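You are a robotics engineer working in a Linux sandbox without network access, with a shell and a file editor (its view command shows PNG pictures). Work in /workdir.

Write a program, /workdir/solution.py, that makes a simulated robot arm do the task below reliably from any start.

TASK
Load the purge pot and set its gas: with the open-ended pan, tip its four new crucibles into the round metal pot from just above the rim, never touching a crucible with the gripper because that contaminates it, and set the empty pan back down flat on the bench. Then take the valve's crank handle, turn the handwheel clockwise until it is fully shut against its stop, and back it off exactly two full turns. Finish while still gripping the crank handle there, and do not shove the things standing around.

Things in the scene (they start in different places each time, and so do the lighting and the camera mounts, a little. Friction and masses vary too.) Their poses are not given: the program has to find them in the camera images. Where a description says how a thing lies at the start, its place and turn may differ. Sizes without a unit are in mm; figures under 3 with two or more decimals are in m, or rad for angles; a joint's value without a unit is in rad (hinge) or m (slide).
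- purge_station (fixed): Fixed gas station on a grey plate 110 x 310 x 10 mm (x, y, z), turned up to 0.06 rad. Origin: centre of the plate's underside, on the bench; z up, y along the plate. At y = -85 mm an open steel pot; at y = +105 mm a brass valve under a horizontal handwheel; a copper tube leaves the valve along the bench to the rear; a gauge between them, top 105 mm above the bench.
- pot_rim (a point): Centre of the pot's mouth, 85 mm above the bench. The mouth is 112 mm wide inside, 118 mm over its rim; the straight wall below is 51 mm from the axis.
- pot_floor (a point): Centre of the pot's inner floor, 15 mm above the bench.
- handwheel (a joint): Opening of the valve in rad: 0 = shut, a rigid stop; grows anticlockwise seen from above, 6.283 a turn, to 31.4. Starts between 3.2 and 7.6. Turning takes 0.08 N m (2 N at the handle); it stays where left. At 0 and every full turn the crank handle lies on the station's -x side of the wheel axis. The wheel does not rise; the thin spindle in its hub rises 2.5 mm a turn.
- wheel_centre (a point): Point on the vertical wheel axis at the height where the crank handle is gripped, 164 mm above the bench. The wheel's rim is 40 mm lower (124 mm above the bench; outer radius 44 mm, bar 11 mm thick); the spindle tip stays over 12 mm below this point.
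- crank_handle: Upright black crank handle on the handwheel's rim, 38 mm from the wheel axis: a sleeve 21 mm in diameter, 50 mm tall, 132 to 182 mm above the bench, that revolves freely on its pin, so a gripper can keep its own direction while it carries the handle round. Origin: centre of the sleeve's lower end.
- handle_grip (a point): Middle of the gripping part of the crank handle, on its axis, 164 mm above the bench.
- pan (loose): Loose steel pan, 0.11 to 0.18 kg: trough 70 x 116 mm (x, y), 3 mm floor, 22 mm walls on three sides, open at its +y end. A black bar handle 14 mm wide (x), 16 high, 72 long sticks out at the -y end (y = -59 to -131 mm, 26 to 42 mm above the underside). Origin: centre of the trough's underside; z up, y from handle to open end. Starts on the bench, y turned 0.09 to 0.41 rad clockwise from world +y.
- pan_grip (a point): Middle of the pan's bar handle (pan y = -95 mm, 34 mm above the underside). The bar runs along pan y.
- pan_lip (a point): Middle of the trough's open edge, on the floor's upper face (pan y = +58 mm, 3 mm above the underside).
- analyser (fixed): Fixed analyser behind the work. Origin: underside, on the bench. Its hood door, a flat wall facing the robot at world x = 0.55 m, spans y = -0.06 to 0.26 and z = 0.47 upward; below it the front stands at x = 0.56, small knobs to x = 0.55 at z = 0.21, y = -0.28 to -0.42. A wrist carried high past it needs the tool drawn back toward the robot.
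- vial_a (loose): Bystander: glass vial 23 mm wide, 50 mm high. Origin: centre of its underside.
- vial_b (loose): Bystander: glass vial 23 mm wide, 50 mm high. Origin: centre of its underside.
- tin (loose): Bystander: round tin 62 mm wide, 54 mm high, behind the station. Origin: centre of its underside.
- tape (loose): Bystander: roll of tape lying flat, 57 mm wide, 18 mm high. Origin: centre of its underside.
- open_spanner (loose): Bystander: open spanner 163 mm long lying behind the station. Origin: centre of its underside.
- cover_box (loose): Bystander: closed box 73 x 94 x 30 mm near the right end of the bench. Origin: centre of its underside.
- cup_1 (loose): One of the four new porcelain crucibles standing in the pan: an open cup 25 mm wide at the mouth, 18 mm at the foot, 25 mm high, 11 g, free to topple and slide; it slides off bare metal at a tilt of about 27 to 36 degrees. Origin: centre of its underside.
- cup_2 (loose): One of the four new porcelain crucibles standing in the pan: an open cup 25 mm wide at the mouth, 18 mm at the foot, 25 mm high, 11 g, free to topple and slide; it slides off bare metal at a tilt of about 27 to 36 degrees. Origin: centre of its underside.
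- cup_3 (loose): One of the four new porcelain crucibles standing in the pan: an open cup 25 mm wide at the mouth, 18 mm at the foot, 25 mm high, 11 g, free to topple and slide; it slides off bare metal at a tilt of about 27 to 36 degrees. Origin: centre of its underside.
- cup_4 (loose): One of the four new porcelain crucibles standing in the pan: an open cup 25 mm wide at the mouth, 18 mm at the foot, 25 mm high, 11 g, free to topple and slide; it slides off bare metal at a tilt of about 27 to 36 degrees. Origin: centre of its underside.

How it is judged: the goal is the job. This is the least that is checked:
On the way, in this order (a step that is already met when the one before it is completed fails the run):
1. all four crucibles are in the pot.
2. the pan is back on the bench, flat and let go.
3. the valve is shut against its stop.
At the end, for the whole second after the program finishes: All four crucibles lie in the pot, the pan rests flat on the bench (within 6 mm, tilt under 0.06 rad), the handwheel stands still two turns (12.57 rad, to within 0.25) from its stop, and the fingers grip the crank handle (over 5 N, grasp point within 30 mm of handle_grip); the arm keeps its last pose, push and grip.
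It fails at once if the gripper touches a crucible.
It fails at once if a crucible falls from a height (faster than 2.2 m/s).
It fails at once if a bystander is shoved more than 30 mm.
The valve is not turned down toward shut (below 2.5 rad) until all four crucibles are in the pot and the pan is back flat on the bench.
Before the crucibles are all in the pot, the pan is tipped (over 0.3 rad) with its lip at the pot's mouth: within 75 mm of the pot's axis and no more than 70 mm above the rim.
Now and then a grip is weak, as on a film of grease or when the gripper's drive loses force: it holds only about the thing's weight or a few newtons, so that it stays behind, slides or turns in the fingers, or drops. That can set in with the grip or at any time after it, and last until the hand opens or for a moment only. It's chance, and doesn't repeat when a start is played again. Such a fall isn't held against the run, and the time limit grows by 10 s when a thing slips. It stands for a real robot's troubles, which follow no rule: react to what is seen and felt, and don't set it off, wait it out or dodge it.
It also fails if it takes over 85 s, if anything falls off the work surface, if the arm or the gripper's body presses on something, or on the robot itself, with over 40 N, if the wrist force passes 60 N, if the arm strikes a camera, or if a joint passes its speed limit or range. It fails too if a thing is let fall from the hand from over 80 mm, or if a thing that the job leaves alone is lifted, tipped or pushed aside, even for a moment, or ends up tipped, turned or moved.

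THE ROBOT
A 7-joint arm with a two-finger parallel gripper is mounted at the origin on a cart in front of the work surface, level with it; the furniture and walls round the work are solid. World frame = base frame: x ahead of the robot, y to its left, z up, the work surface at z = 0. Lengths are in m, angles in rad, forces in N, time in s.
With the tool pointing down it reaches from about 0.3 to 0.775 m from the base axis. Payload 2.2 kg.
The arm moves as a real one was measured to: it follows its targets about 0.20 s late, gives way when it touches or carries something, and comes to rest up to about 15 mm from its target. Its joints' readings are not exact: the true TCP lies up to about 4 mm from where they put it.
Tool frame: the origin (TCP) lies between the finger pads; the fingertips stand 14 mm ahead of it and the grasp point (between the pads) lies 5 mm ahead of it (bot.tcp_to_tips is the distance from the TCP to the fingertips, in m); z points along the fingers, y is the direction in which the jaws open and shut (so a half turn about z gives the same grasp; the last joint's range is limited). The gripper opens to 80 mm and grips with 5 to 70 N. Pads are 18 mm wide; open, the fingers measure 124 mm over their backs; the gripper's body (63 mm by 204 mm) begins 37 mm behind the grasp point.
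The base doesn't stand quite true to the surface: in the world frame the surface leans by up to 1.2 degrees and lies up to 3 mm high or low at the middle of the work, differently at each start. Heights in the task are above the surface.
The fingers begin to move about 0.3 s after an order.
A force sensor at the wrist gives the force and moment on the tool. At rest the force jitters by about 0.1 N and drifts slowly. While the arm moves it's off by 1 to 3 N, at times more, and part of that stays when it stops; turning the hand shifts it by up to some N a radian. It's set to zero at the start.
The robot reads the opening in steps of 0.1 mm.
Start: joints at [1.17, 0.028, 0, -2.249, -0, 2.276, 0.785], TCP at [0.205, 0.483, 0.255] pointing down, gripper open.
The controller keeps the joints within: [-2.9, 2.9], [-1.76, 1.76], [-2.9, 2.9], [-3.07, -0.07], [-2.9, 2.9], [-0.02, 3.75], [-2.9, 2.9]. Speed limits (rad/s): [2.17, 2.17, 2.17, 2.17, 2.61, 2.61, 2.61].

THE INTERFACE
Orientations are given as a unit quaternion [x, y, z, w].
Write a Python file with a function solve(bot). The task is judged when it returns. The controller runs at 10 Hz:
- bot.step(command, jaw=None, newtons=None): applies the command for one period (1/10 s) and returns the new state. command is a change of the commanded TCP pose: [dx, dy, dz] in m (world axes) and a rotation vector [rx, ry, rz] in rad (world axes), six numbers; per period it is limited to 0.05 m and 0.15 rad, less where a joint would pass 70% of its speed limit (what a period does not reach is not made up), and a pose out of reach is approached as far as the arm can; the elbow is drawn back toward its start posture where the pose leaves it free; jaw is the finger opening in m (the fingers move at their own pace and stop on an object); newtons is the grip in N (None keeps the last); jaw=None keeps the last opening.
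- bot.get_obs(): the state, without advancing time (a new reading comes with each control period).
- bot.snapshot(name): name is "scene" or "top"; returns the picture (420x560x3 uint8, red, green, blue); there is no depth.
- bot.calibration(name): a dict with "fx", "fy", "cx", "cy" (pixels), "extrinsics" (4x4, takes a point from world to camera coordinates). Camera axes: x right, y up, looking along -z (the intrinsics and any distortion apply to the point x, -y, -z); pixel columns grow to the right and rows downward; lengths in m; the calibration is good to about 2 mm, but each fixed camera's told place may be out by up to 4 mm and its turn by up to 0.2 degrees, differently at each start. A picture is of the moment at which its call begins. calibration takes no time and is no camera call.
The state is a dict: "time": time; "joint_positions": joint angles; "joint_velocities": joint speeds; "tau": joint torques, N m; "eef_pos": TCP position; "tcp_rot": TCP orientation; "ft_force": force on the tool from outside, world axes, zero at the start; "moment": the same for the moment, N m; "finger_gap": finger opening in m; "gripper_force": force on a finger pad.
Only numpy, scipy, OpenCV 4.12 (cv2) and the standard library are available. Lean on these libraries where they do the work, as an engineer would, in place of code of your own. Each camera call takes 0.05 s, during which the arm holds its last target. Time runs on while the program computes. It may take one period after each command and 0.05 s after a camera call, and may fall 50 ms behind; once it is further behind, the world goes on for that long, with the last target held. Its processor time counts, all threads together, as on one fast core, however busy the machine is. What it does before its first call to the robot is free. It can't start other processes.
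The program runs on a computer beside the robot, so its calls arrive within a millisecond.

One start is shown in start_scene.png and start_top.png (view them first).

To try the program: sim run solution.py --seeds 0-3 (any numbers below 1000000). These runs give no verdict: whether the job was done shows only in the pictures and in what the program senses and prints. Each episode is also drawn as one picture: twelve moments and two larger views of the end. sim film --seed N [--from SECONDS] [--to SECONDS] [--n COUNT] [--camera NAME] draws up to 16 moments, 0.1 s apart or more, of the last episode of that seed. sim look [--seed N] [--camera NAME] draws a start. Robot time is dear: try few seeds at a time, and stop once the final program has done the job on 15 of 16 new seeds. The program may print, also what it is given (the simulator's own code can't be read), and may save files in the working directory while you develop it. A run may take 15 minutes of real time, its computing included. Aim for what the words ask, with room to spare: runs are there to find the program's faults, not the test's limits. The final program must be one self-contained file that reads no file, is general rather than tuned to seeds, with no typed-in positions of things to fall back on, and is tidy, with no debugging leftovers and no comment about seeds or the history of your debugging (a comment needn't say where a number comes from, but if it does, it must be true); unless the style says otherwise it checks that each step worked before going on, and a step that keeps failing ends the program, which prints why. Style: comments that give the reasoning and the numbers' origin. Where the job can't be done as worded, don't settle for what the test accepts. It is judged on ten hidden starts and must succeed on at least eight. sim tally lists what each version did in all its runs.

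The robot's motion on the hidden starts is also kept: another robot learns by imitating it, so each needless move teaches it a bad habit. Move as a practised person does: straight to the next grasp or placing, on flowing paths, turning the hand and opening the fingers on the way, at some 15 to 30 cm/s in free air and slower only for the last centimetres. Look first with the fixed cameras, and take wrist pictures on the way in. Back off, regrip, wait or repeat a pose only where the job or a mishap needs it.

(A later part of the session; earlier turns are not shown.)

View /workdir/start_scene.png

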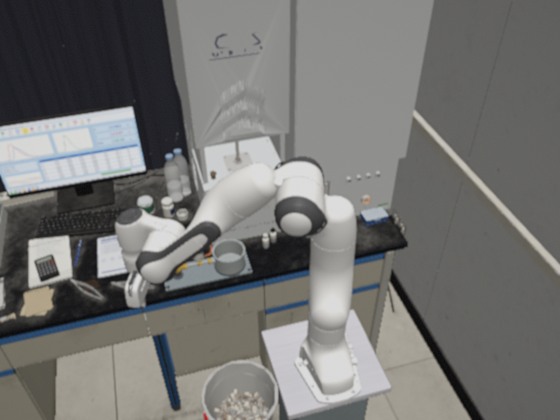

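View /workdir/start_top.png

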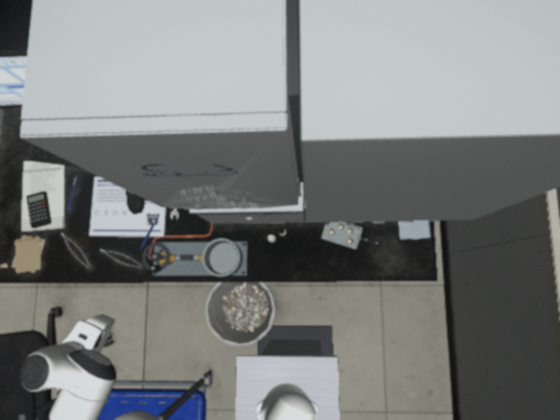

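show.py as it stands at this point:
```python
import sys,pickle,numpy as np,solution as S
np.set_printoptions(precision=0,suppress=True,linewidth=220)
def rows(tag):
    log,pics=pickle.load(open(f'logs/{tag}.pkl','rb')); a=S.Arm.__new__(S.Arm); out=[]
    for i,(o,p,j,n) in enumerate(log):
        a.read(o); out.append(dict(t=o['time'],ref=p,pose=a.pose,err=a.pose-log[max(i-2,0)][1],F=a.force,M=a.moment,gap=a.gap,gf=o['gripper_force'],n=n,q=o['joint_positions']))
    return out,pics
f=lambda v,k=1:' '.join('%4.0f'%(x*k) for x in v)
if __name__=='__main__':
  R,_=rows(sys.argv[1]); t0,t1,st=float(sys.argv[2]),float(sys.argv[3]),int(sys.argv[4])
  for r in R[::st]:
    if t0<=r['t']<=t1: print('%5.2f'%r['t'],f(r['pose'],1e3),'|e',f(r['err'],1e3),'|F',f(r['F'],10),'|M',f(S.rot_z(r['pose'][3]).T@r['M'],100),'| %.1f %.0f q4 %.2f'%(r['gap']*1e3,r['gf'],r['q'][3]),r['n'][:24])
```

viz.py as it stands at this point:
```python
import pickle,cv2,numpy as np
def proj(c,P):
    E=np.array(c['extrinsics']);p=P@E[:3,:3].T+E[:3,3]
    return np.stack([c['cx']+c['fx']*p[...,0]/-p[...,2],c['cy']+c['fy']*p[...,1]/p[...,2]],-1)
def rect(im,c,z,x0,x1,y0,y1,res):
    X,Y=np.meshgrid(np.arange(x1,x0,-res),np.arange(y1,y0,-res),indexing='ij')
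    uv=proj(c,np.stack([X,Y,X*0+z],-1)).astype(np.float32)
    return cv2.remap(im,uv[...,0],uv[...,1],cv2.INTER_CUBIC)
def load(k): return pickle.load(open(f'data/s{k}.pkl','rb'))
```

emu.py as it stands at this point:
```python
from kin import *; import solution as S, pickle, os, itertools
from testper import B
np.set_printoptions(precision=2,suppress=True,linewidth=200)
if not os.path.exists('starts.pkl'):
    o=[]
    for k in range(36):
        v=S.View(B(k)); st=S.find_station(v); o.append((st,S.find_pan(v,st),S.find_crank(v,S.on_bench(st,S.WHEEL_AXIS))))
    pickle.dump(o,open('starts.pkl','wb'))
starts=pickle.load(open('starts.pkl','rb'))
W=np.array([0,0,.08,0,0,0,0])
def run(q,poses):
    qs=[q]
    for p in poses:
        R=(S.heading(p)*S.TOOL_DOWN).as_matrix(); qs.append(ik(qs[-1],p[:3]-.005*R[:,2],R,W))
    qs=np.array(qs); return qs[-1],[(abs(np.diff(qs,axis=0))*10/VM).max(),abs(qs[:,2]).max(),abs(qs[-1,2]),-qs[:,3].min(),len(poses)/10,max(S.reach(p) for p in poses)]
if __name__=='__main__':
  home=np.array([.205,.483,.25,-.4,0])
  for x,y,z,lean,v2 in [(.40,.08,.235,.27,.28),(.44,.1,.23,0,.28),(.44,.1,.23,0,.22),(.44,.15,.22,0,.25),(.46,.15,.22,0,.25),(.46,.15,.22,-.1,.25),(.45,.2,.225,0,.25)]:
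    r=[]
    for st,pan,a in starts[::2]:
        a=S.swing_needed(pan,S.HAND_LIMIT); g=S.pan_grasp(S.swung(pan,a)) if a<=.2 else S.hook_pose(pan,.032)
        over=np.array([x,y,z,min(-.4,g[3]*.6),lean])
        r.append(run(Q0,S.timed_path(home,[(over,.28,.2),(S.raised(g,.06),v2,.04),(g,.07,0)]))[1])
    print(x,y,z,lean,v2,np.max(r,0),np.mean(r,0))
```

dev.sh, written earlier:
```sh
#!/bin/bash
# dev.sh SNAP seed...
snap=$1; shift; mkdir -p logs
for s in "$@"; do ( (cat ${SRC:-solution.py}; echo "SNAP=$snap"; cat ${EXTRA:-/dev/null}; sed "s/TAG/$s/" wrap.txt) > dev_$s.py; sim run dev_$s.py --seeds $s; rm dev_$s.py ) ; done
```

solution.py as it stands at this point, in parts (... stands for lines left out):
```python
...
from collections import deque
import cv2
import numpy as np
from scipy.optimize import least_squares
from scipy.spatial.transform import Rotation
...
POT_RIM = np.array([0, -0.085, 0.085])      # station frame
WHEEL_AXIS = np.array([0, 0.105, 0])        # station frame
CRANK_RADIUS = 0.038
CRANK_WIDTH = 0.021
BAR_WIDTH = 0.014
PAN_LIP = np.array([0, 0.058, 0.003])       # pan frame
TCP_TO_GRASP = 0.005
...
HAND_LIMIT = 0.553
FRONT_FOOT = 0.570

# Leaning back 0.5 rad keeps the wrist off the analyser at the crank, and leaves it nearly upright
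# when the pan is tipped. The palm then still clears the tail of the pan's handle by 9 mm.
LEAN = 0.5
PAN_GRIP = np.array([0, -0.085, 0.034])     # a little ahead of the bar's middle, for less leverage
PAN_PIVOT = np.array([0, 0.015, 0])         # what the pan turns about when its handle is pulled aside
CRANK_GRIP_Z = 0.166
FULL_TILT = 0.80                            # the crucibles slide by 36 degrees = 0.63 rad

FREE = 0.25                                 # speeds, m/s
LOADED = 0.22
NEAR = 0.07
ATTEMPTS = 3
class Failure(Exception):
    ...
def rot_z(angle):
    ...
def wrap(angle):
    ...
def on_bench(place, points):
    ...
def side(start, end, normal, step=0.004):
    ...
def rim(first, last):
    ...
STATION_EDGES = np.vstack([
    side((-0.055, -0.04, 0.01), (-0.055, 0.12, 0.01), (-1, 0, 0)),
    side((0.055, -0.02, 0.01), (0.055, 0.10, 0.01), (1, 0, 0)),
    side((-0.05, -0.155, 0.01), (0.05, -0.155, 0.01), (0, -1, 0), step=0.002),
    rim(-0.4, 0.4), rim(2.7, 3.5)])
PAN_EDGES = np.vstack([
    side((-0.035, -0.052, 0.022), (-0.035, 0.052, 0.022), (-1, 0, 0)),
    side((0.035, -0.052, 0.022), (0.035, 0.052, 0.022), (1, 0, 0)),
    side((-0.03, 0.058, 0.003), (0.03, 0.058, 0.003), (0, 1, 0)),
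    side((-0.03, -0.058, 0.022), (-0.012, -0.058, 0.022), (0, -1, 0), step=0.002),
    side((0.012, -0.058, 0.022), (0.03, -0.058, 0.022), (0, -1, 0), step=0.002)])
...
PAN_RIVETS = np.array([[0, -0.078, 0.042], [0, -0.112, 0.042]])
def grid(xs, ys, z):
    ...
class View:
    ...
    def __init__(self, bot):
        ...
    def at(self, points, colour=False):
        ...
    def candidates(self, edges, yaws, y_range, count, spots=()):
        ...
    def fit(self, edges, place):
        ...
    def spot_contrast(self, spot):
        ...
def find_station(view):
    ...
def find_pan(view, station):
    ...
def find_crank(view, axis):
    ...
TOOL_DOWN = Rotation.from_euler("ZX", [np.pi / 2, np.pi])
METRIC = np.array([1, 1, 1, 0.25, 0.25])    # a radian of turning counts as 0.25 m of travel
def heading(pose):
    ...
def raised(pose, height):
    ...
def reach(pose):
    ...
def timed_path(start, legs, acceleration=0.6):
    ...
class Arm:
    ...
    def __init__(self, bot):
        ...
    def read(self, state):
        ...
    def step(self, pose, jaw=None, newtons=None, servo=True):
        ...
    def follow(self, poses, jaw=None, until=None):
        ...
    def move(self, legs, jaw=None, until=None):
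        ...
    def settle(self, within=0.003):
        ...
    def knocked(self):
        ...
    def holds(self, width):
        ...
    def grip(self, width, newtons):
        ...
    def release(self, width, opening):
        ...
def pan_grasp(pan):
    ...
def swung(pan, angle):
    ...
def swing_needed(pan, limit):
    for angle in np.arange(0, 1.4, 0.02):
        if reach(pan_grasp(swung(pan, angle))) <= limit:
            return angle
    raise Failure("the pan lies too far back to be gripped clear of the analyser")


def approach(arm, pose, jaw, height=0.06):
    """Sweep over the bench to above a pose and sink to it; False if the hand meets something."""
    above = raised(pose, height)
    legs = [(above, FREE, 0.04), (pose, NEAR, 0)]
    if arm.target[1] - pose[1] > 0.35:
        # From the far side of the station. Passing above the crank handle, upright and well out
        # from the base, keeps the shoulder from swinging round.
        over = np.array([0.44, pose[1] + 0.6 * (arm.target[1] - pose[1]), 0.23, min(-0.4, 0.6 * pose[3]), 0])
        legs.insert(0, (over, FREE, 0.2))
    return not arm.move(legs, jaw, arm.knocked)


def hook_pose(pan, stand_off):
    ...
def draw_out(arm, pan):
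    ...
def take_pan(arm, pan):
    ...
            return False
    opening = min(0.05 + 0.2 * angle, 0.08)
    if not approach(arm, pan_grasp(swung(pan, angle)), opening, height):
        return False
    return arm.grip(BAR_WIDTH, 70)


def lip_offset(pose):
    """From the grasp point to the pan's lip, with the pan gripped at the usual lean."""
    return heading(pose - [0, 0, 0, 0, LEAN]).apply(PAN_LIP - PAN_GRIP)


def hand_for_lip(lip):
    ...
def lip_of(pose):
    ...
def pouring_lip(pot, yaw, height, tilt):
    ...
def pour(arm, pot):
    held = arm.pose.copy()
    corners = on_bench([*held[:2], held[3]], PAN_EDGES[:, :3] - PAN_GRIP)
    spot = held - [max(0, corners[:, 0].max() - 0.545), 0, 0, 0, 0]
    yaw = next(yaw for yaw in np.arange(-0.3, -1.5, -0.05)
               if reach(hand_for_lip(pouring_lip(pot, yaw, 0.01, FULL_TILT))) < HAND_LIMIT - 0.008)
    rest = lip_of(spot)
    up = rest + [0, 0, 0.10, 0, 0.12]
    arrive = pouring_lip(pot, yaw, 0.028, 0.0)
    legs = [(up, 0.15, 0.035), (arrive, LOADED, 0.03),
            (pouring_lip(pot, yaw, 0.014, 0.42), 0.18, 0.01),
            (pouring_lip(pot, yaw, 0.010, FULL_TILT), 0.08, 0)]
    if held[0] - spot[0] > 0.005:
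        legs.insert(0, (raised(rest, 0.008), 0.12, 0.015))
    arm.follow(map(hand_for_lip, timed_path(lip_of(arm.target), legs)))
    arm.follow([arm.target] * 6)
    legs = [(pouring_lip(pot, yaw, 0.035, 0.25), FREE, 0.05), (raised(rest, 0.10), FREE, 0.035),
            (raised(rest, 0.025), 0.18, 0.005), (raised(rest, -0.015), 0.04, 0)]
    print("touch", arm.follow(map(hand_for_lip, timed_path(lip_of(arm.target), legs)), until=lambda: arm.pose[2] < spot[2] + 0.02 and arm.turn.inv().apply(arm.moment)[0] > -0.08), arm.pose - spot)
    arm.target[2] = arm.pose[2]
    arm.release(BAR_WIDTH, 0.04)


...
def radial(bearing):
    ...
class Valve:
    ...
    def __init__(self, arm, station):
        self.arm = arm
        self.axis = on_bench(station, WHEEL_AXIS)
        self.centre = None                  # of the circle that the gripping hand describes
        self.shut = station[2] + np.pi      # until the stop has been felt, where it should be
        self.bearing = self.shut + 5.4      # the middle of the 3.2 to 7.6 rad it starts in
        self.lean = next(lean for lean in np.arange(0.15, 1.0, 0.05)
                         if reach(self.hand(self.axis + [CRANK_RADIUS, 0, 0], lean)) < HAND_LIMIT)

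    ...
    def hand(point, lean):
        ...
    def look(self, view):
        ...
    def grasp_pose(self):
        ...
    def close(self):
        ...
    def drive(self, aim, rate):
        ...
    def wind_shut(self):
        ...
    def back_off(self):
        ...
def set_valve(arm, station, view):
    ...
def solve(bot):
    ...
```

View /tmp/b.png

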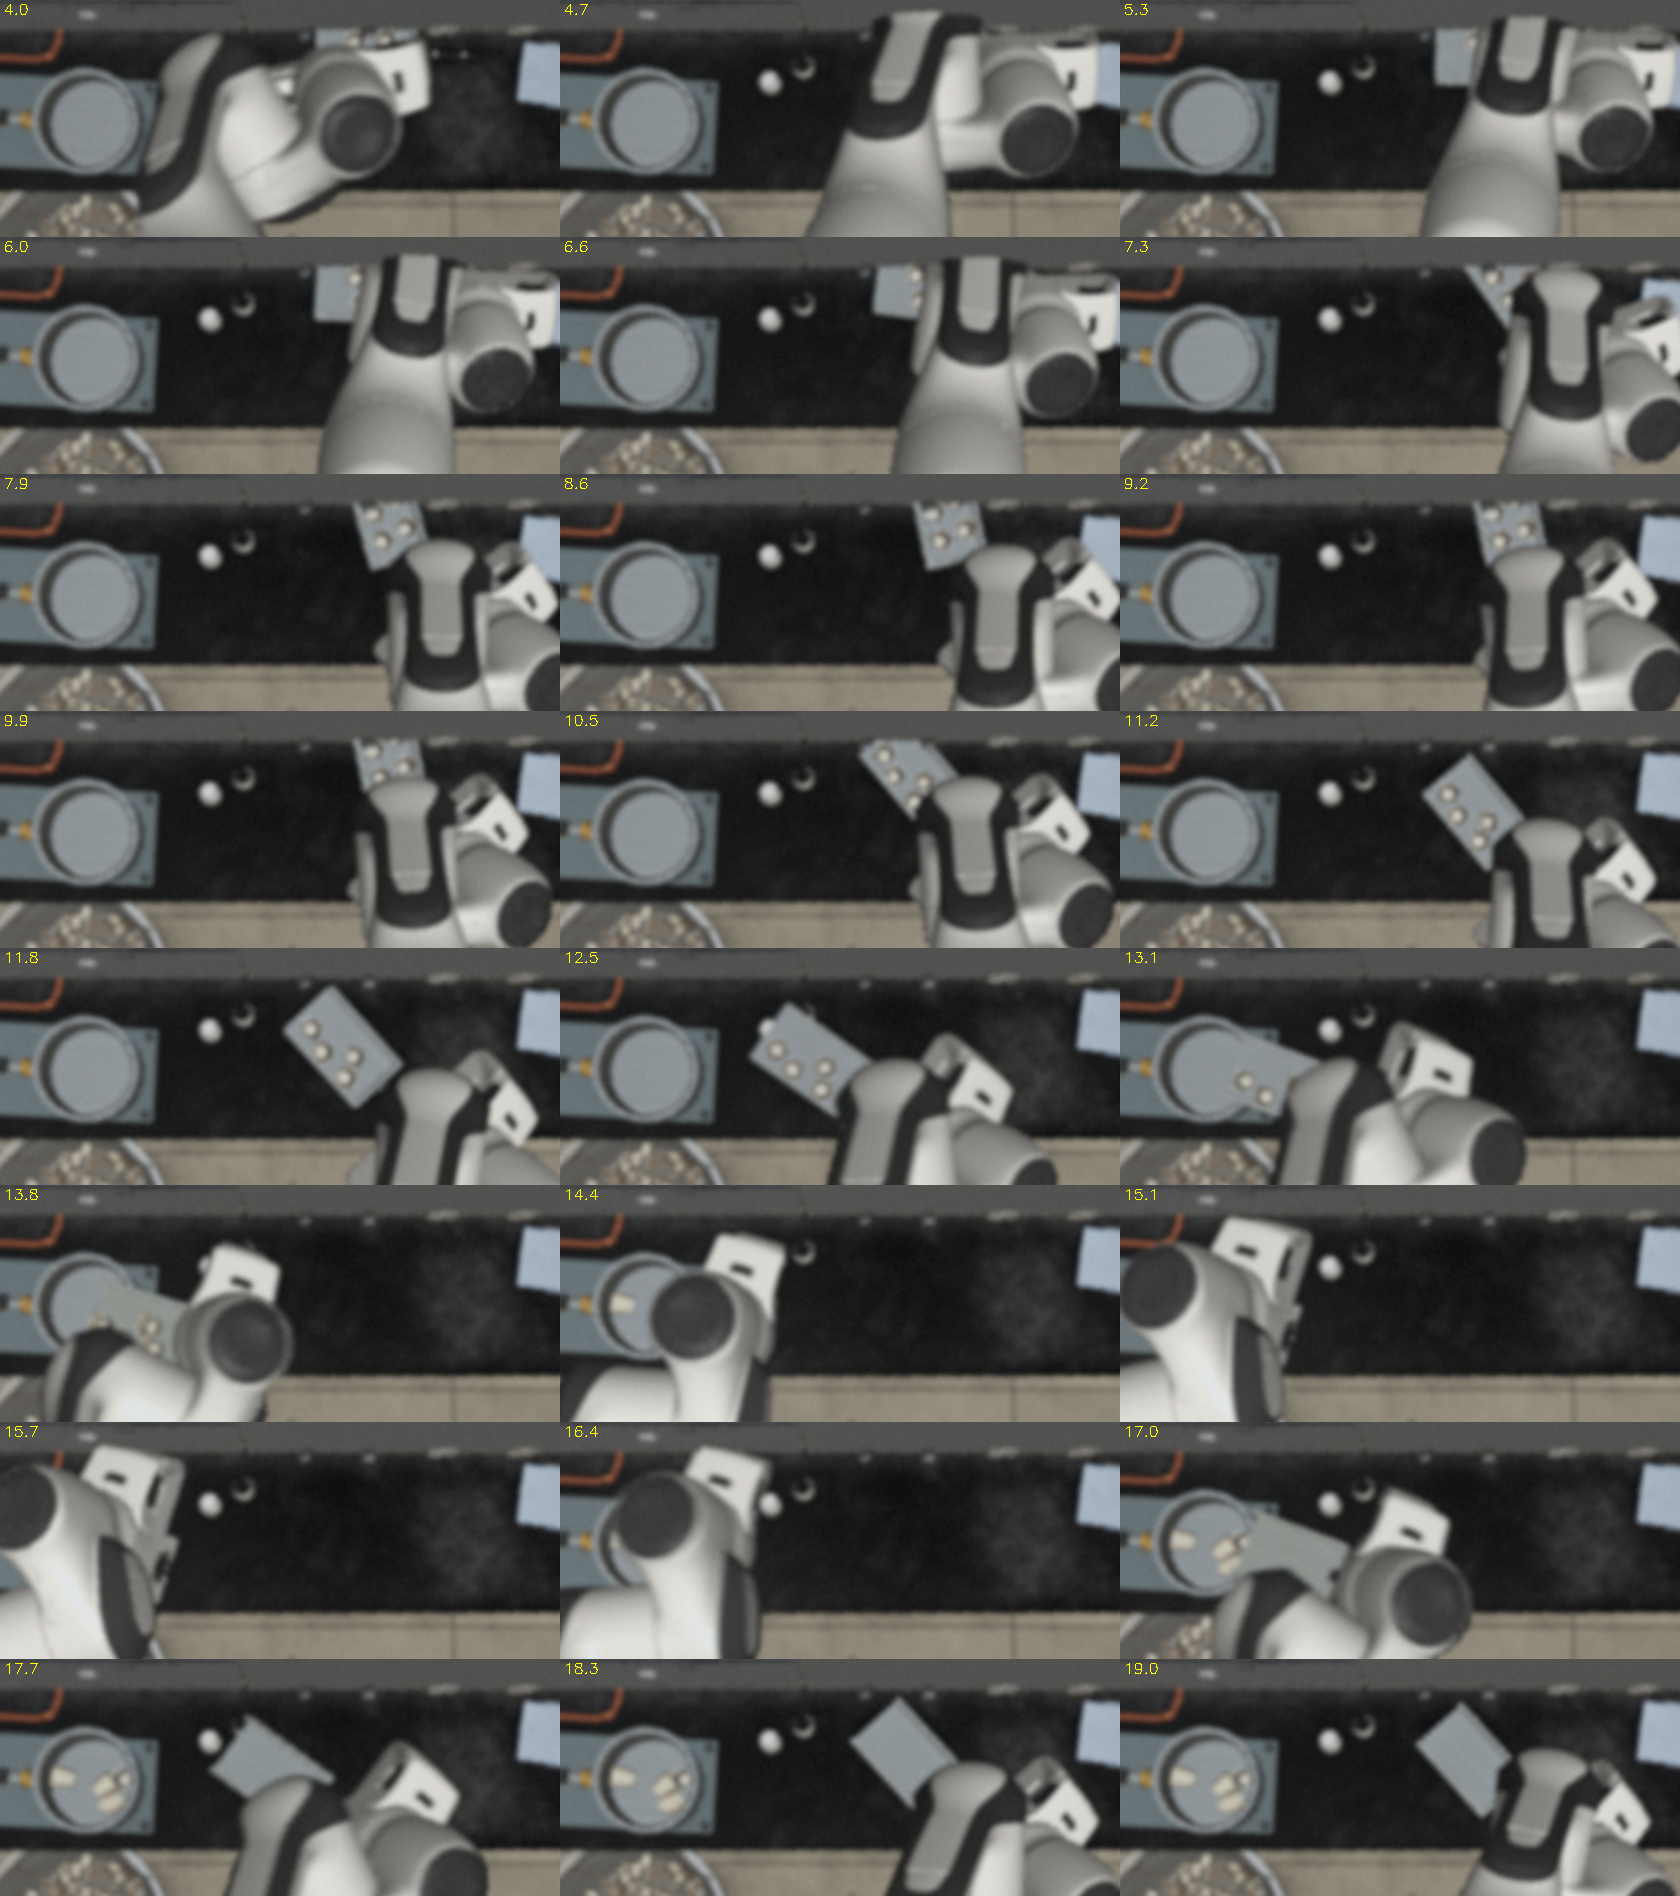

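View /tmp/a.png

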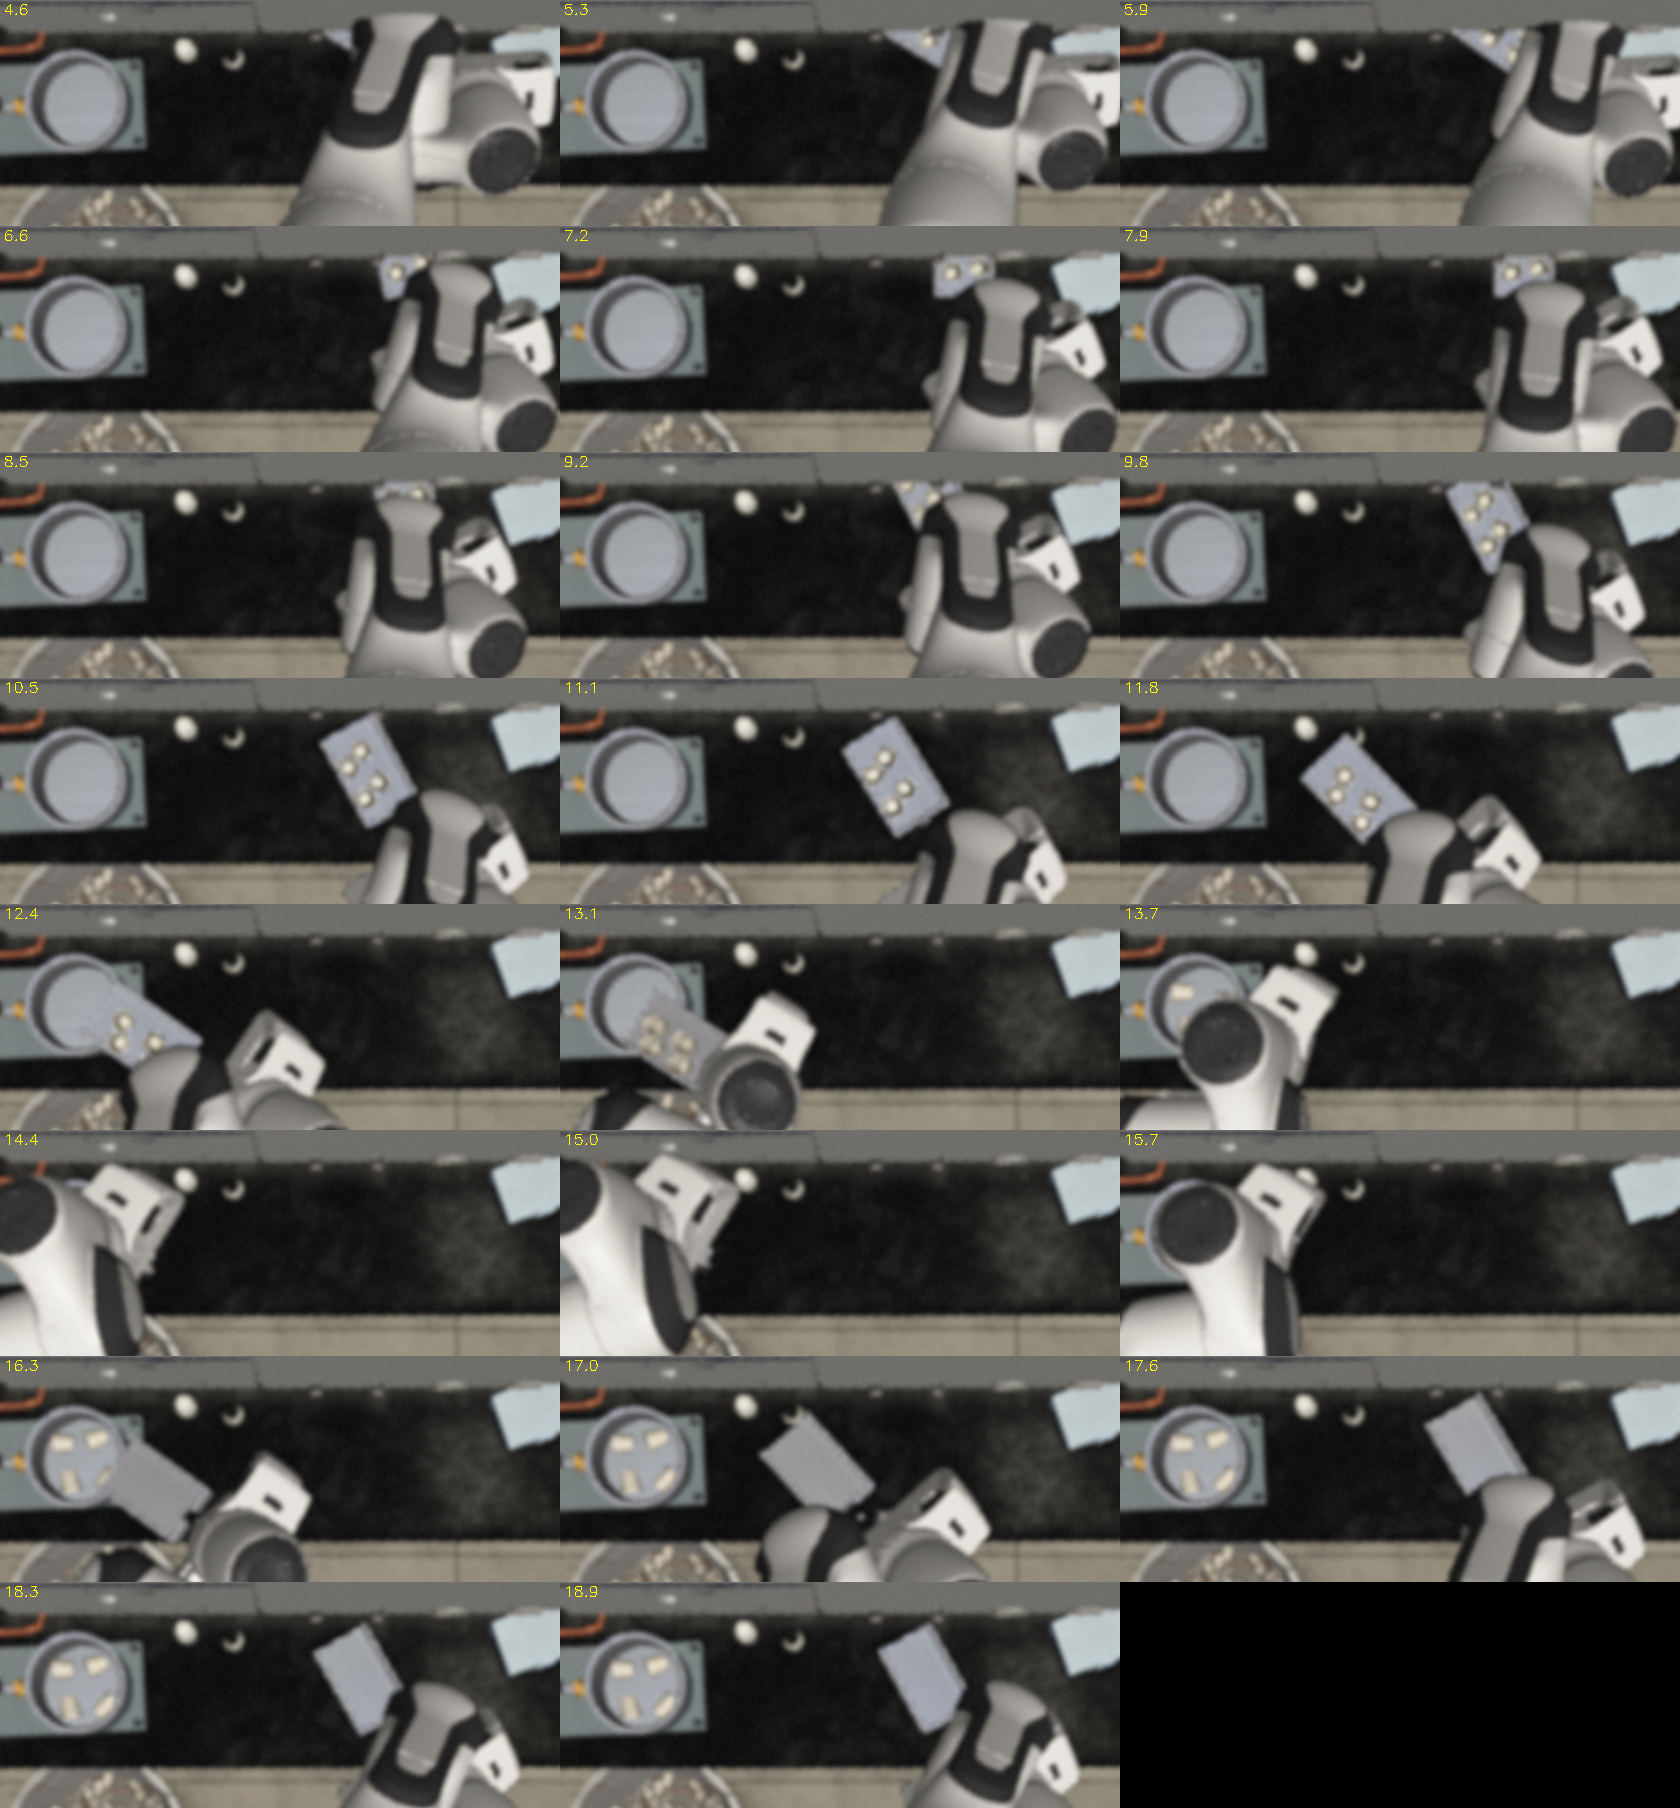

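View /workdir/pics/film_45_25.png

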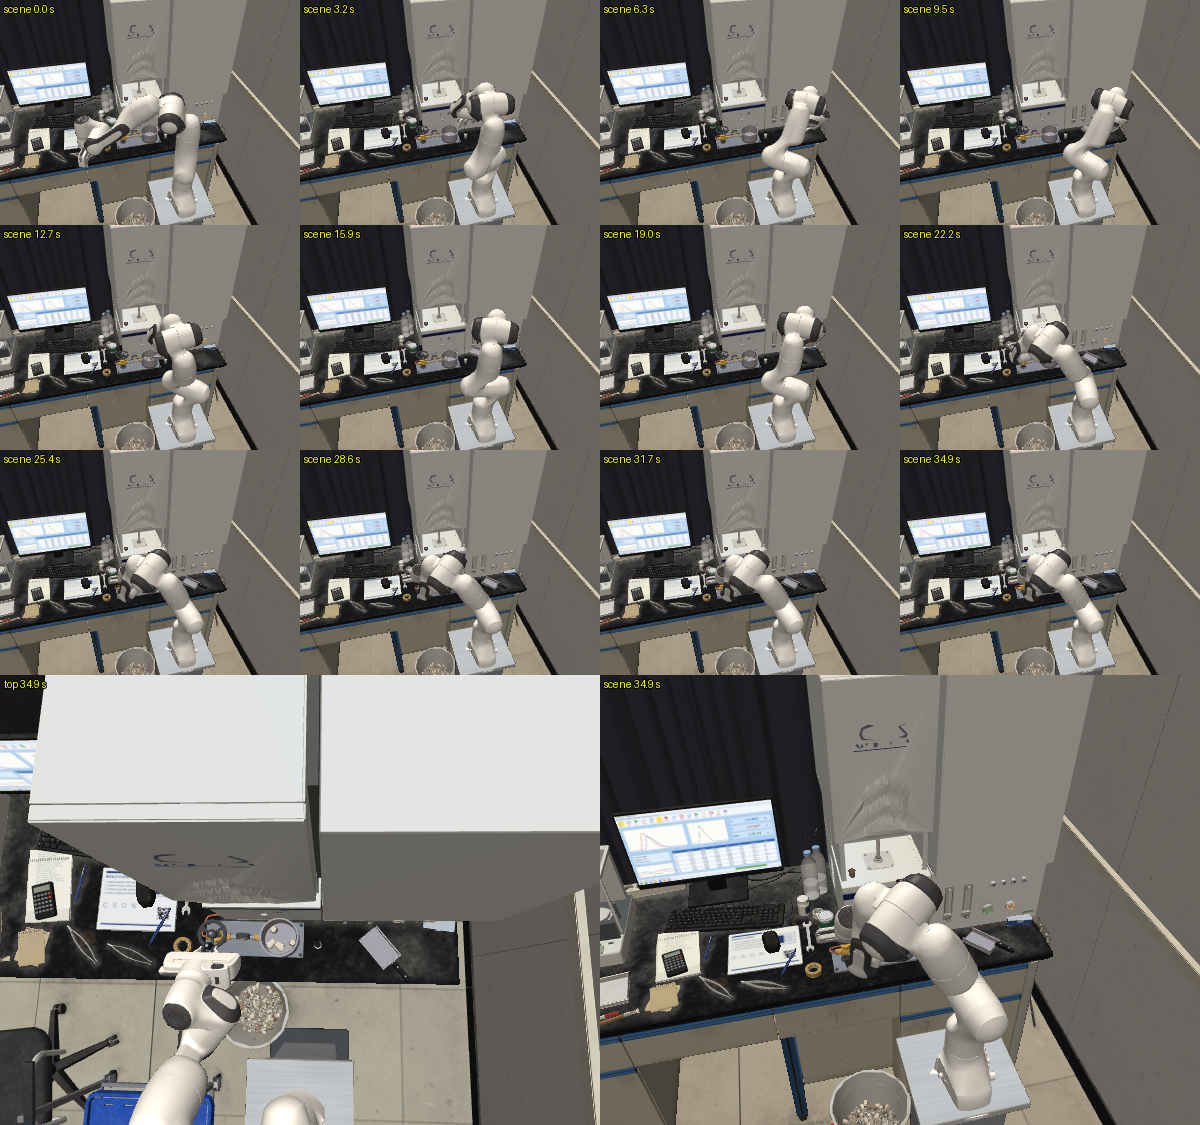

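```bash
cd /workdir; cat > hk.py <<'E'
import sys; from show import *; from viz import *
np.set_printoptions(precision=3)
def view(im,c):
    v=S.View.__new__(S.View); v.lens=c; v.rgb=im.astype(np.float32); v.grey=v.rgb.mean(2); return v
if __name__=='__main__':
  ims=[]
  for tag in sys.argv[1:]:
    R,pics=rows(tag); v=view(*pics[0][2:]); p0=S.find_pan(v,S.find_station(v)); print(tag,p0)
    row=[]
    last=max(i for i,r in enumerate(R) if 'draw_out' in r['n']); g=max(i for i,r in enumerate(R) if 'take_pan' in r['n'])
    for j in (1,min(pics[1:],key=lambda p:abs(p[0]-last+10))[0],min(pics[1:],key=lambda p:abs(p[0]-last-1))[0],min(pics[1:],key=lambda p:abs(p[0]-g-2))[0]):
        _,_,im,c=min(pics,key=lambda p:abs(p[0]-j))
        r=rect(im,c,.02,.40,.62,p0[1]-.15,p0[1]+.1,.0006)[...,::-1].copy(); px=lambda P:(int((p0[1]+.1-P[1])/.0006),int((.62-P[0])/.0006))
        for P in S.on_bench(p0,S.PAN_EDGES[::2,:3]): cv2.circle(r,px(P),1,(0,255,0),-1)
        for y in (-.112,-.058,0): cv2.circle(r,px(S.on_bench(p0,[0,y,0])),2,(0,255,0),-1)
        cv2.circle(r,px(R[j-1]['pose']),4,(0,0,255),-1); row.append(r[:360,:410])
    ims.append(np.hstack(row))
  cv2.imwrite('/tmp/a.png',np.vstack(ims))
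E
python3 hk.py 19 14 1 25
```

View /tmp/a.png

```text
19 [ 0.541 -0.2   -0.025]
14 [ 0.564 -0.206 -0.542]
1 [ 0.497 -0.078 -0.221]
25 [ 0.538 -0.247 -0.528]
```

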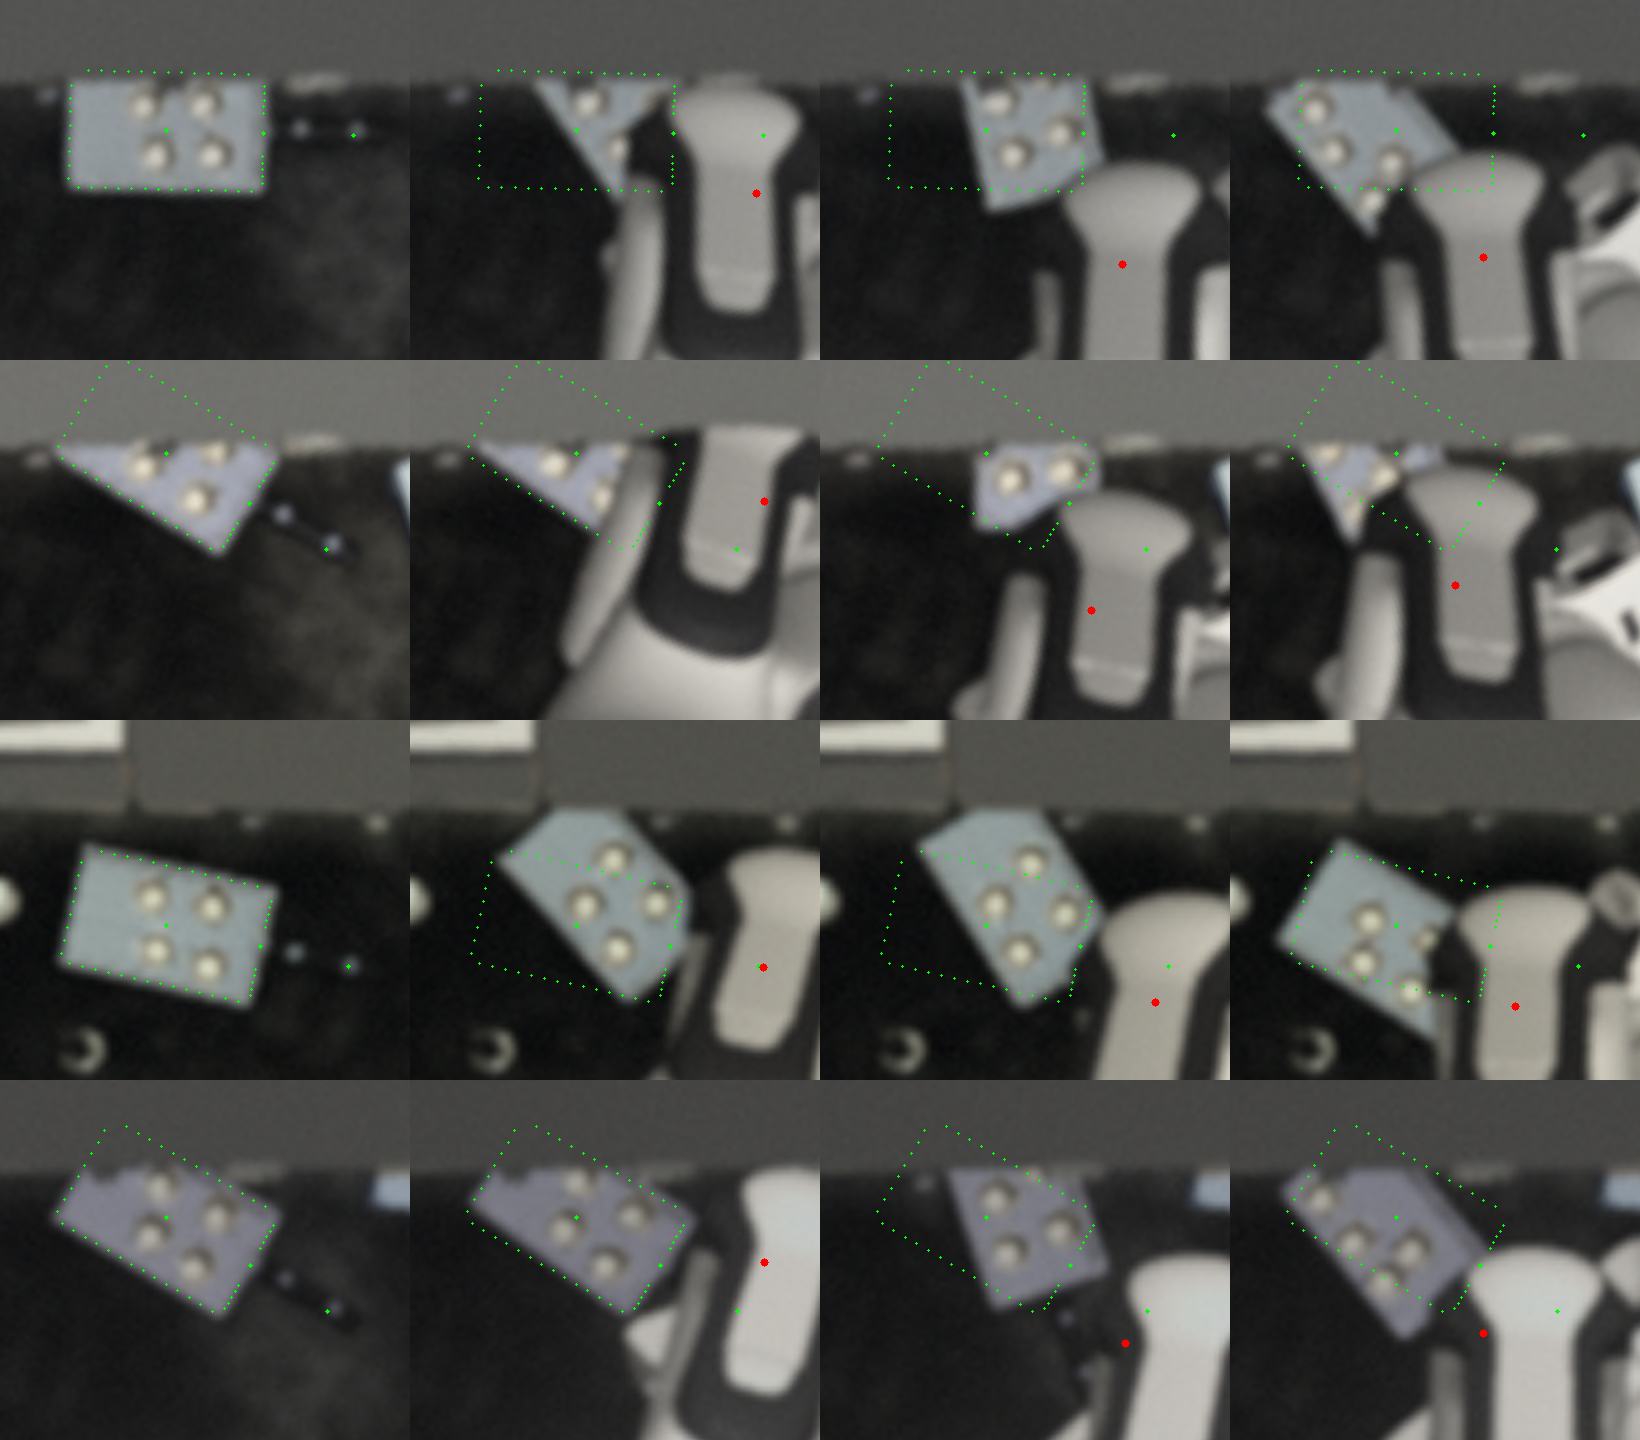

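```bash
cd /workdir; python3 - <<'E'
s=open('solution.py').read()
a=s.index("def approach"); b=s.index("def lip_offset")
s=s[:a]+'''def backed(pose, distance):
    """The pose drawn back along the fingers."""
    return pose + np.append(heading(pose).apply([0, 0, distance]), [0, 0])


def approach(arm, above, pose, jaw):
    """Sweep over the bench and come in to a pose; False if the hand meets something."""
    legs = [(above, FREE, 0.04), (pose, NEAR, 0)]
    if arm.target[1] - pose[1] > 0.35:
        # From the far side of the station. Passing above the crank handle, upright and well out
        # from the base, keeps the shoulder from swinging round.
        over = np.array([0.44, pose[1] + 0.6 * (arm.target[1] - pose[1]), 0.23, min(-0.4, 0.6 * pose[3]), 0])
        legs.insert(0, (over, FREE, 0.2))
    return not arm.move(legs, jaw, arm.knocked)


def hook_pose(pan, stand_off, height):
    """Shut fingertips behind the handle, the hand turned just far enough to clear the analyser."""
    point = on_bench(pan, [stand_off, PAN_GRIP[1], height])
    # The leaning fingertips reach 12 mm beyond the grasp point.
    point[0] = min(point[0], FRONT_FOOT - 0.012)
    for yaw in np.arange(pan[2], -np.pi / 2, -0.02):
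        pose = np.append(point, [yaw, LEAN])
        if reach(pose) <= HAND_LIMIT - 0.005:
            return pose
    return np.append(point, [-np.pi / 2, LEAN])


def draw_out(arm, pan):
    """Swing the handle away from the analyser with the fingertips; returns where the pan then lies."""
    angle = swing_needed(pan, HAND_LIMIT - 0.005)
    drawn = swung(pan, angle)
    # Rising during the pull keeps the leaning fingers from pressing the handle down, which would
    # make the pan spin on its heel.
    behind = hook_pose(pan, 0.032, 0.031)
    middle = hook_pose(swung(pan, angle / 2), 0.022, 0.038)
    end = hook_pose(drawn, 0.018, 0.043)
    middle[3] = min(middle[3], (behind[3] + end[3]) / 2)
    if not approach(arm, backed(behind, 0.07), behind, 0.0):
        return None
    if arm.move([(middle, 0.15, 0.04), (end, 0.15, 0.004), (raised(end, 0.03), 0.12, 0)], until=arm.knocked):
        return None
    return drawn


def take_pan(arm, pan):
    """Grip the handle; True if the fingers are on it."""
    grasp = pan_grasp(swung(pan, swing_needed(pan, HAND_LIMIT)))
    # The far finger draws the handle in as it closes. Of the 33 mm between the bar and a fully
    # open finger, 12 are kept for errors; a handle further back has to be drawn out first.
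    offset = np.linalg.norm(grasp[:2] - pan_grasp(pan)[:2])
    above = raised(grasp, 0.06) - [0.01, 0, 0, 0, 0]
    if offset > 0.021:
        pan = draw_out(arm, pan)
        if pan is None:
            return False
        grasp, offset = pan_grasp(pan), 0.0
        above = raised(grasp, 0.038)
    if not approach(arm, above, grasp, min(0.046 + 2 * offset, 0.08)):
        return False
    return arm.grip(BAR_WIDTH, 70)


'''+s[b:]
s=s.replace("np.array([0, 0.015, 0])  ","np.array([0, 0.045, 0])  ").replace("np.arange(0, 1.4, 0.02)","np.arange(0, 1.4, 0.01)")
s=s.replace("(raised(rest, 0.008), 0.12, 0.015)","(raised(rest, 0.02), 0.12, 0.015)")
s=s.replace("lean)) < HAND_LIMIT)","lean)) < 0.56)")
open('solution.py','w').write(s)
E
cat > emu2.py <<'E'
from emu import *
home=np.array([.205,.483,.25,-.4,0]); pre=[]
for st,pan,a in starts:
    g=S.pan_grasp(S.swung(pan,S.swing_needed(pan,S.HAND_LIMIT))); g[0]-=max(0,S.on_bench([*g[:2],g[3]],S.PAN_EDGES[:,:3]-S.PAN_GRIP)[:,0].max()-.545)
    q=run(Q0,S.timed_path(home,[(np.array([.44,.15,.23,-.4,0]),.25,.2),(g,.2,0)]))[0]; q=run(q,[g]*20)[0]
    v=S.Valve(None,st); v.bearing=a; pre.append((q,g,v))
print(np.array([v.lean for _,_,v in pre]))
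for nl,nx,v2,back in [(1,.46,.25,.015),(.3,.48,.25,.015),(.3,.48,.18,.015),(0,.48,.18,.0),(0,.49,.15,.0)]:
    r=[]
    for q,g,v in pre:
        grasp=v.grasp_pose(); above=grasp+[-back,0,.06,0,0]; clear=g+[-.005,0,.1,0,-.1]; near=above+[0,-.10,.005,.1,0]; near[4]*=nl; near[0]=min(nx,v.axis[0]+.01)
        q,m=run(q,S.timed_path(g,[(clear,.25,.06),(near,.25,.06),(above,v2,.035),(grasp,.07,0)]))
        m2=run(q,[v.hand(v.axis+.038*S.radial(v.bearing-.2*i),v.lean) for i in range(60)])[1]
        r.append(m+m2[:2])
    r=np.array(r); big=np.array([v.lean>.3 for _,_,v in pre]); print(nl,nx,v2,r[~big].max(0),r[big].max(0),r[:,4].mean())
E
python3 emu2.py; ./dev.sh 6 19 14 1 | grep -v "^    -0"; python3 hk.py 19 14 1
```

View /tmp/a.png

```text
[0.15 0.15 0.15 0.15 0.15 0.15 0.15 0.15 0.15 0.15 0.15 0.15 0.15 0.15 0.15 0.15 0.15 0.15 0.15 0.15 0.15 0.15 0.25 0.15 0.45 0.5  0.15 0.15 0.15 0.15 0.15 0.45 0.15 0.45 0.15 0.15]
1 0.46 0.25 [0.66 0.57 0.36 2.76 4.9  0.55 0.14 0.36] [1.41 2.35 2.35 2.77 4.1  0.56 0.24 2.36] 4.152777777777778
0.3 0.48 0.25 [0.66 0.43 0.31 2.73 5.   0.56 0.13 0.31] [0.65 0.43 0.3  2.67 4.2  0.56 0.11 0.3 ] 4.1944444444444455
0.3 0.48 0.18 [0.66 0.42 0.3  2.73 5.1  0.56 0.13 0.3 ] [0.64 0.42 0.28 2.67 4.3  0.56 0.11 0.28] 4.311111111111111
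0 0.48 0.18 [0.66 0.39 0.28 2.72 5.1  0.56 0.13 0.28] [0.66 0.3  0.18 2.65 4.4  0.56 0.11 0.18] 4.316666666666667
0 0.49 0.15 [0.66 0.39 0.27 2.72 5.2  0.56 0.13 0.27] [0.65 0.26 0.15 2.64 4.6  0.56 0.11 0.15] 4.441666666666666
seed 19: ran (35.11 s, 0.11 s of it while the program computed)
  peaks (forces smoothed over 0.04 s; joint_speed as a share of its limit): {'wrist_N': 18.32, 'joint_speed': 0.62}
  printed:
    [ 0.464  0.202 -0.055] [ 0.541 -0.2   -0.025] 0.62
    take False 0.000452 5.5583
    touch True [ 0.    -0.     0.02   0.002 -0.011]
    poured 17.4583
    grip True 0.020227 [ 0.005 -0.004 -0.002 -0.004  0.01 ] 0.15
    stop -0.015167232934549357 8.155776898965541
    True
seed 19 drawn, picture: /workdir/pics/film_46_19.png
1 run
seed 14: ran (35.73 s, 0.07 s of it while the program computed)
  peaks (forces smoothed over 0.04 s; joint_speed as a share of its limit): {'wrist_N': 18.67, 'joint_speed': 0.62}
  printed:
    [0.473 0.238 0.045] [ 0.564 -0.206 -0.542] 0.38
    take False 0.000452 5.525
    touch True [-0.    -0.001  0.018  0.003 -0.019]
    poured 17.325
    grip True 0.020227 [ 0.002  0.    -0.002  0.005  0.006] 0.15
    stop 0.01394735604001518 8.49093643606063
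    -1.147 -0.957 -0.769 -0.592 -0.437 -0.271 -0.207 -0.178 -0.176 -0.172 -0.15 -0.085 -0.04 -0.006 0.011 0.012 0.012 0.012 | -1.618006533611908e-05
    True
seed 14 drawn, picture: /workdir/pics/film_47_14.png
1 run
seed 1: ran (33.34 s, 0.14 s of it while the program computed)
  peaks (forces smoothed over 0.04 s; joint_speed as a share of its limit): {'wrist_N': 21.67, 'joint_speed': 0.67}
  printed:
    [0.455 0.29  0.058] [ 0.497 -0.078 -0.221] 0.19
    take False 0.000452 4.8917
    touch True [ 0.001 -0.001  0.013  0.003 -0.013]
    poured 15.6917
    grip True 0.020227 [ 0.005 -0.002 -0.004 -0.01   0.009] 0.15
    stop -0.010311605739050211 7.859336222614296
    True
seed 1 drawn, picture: /workdir/pics/film_48_1.png
1 run
19 [ 0.541 -0.2   -0.025]
14 [ 0.564 -0.206 -0.542]
1 [ 0.497 -0.078 -0.221]
```

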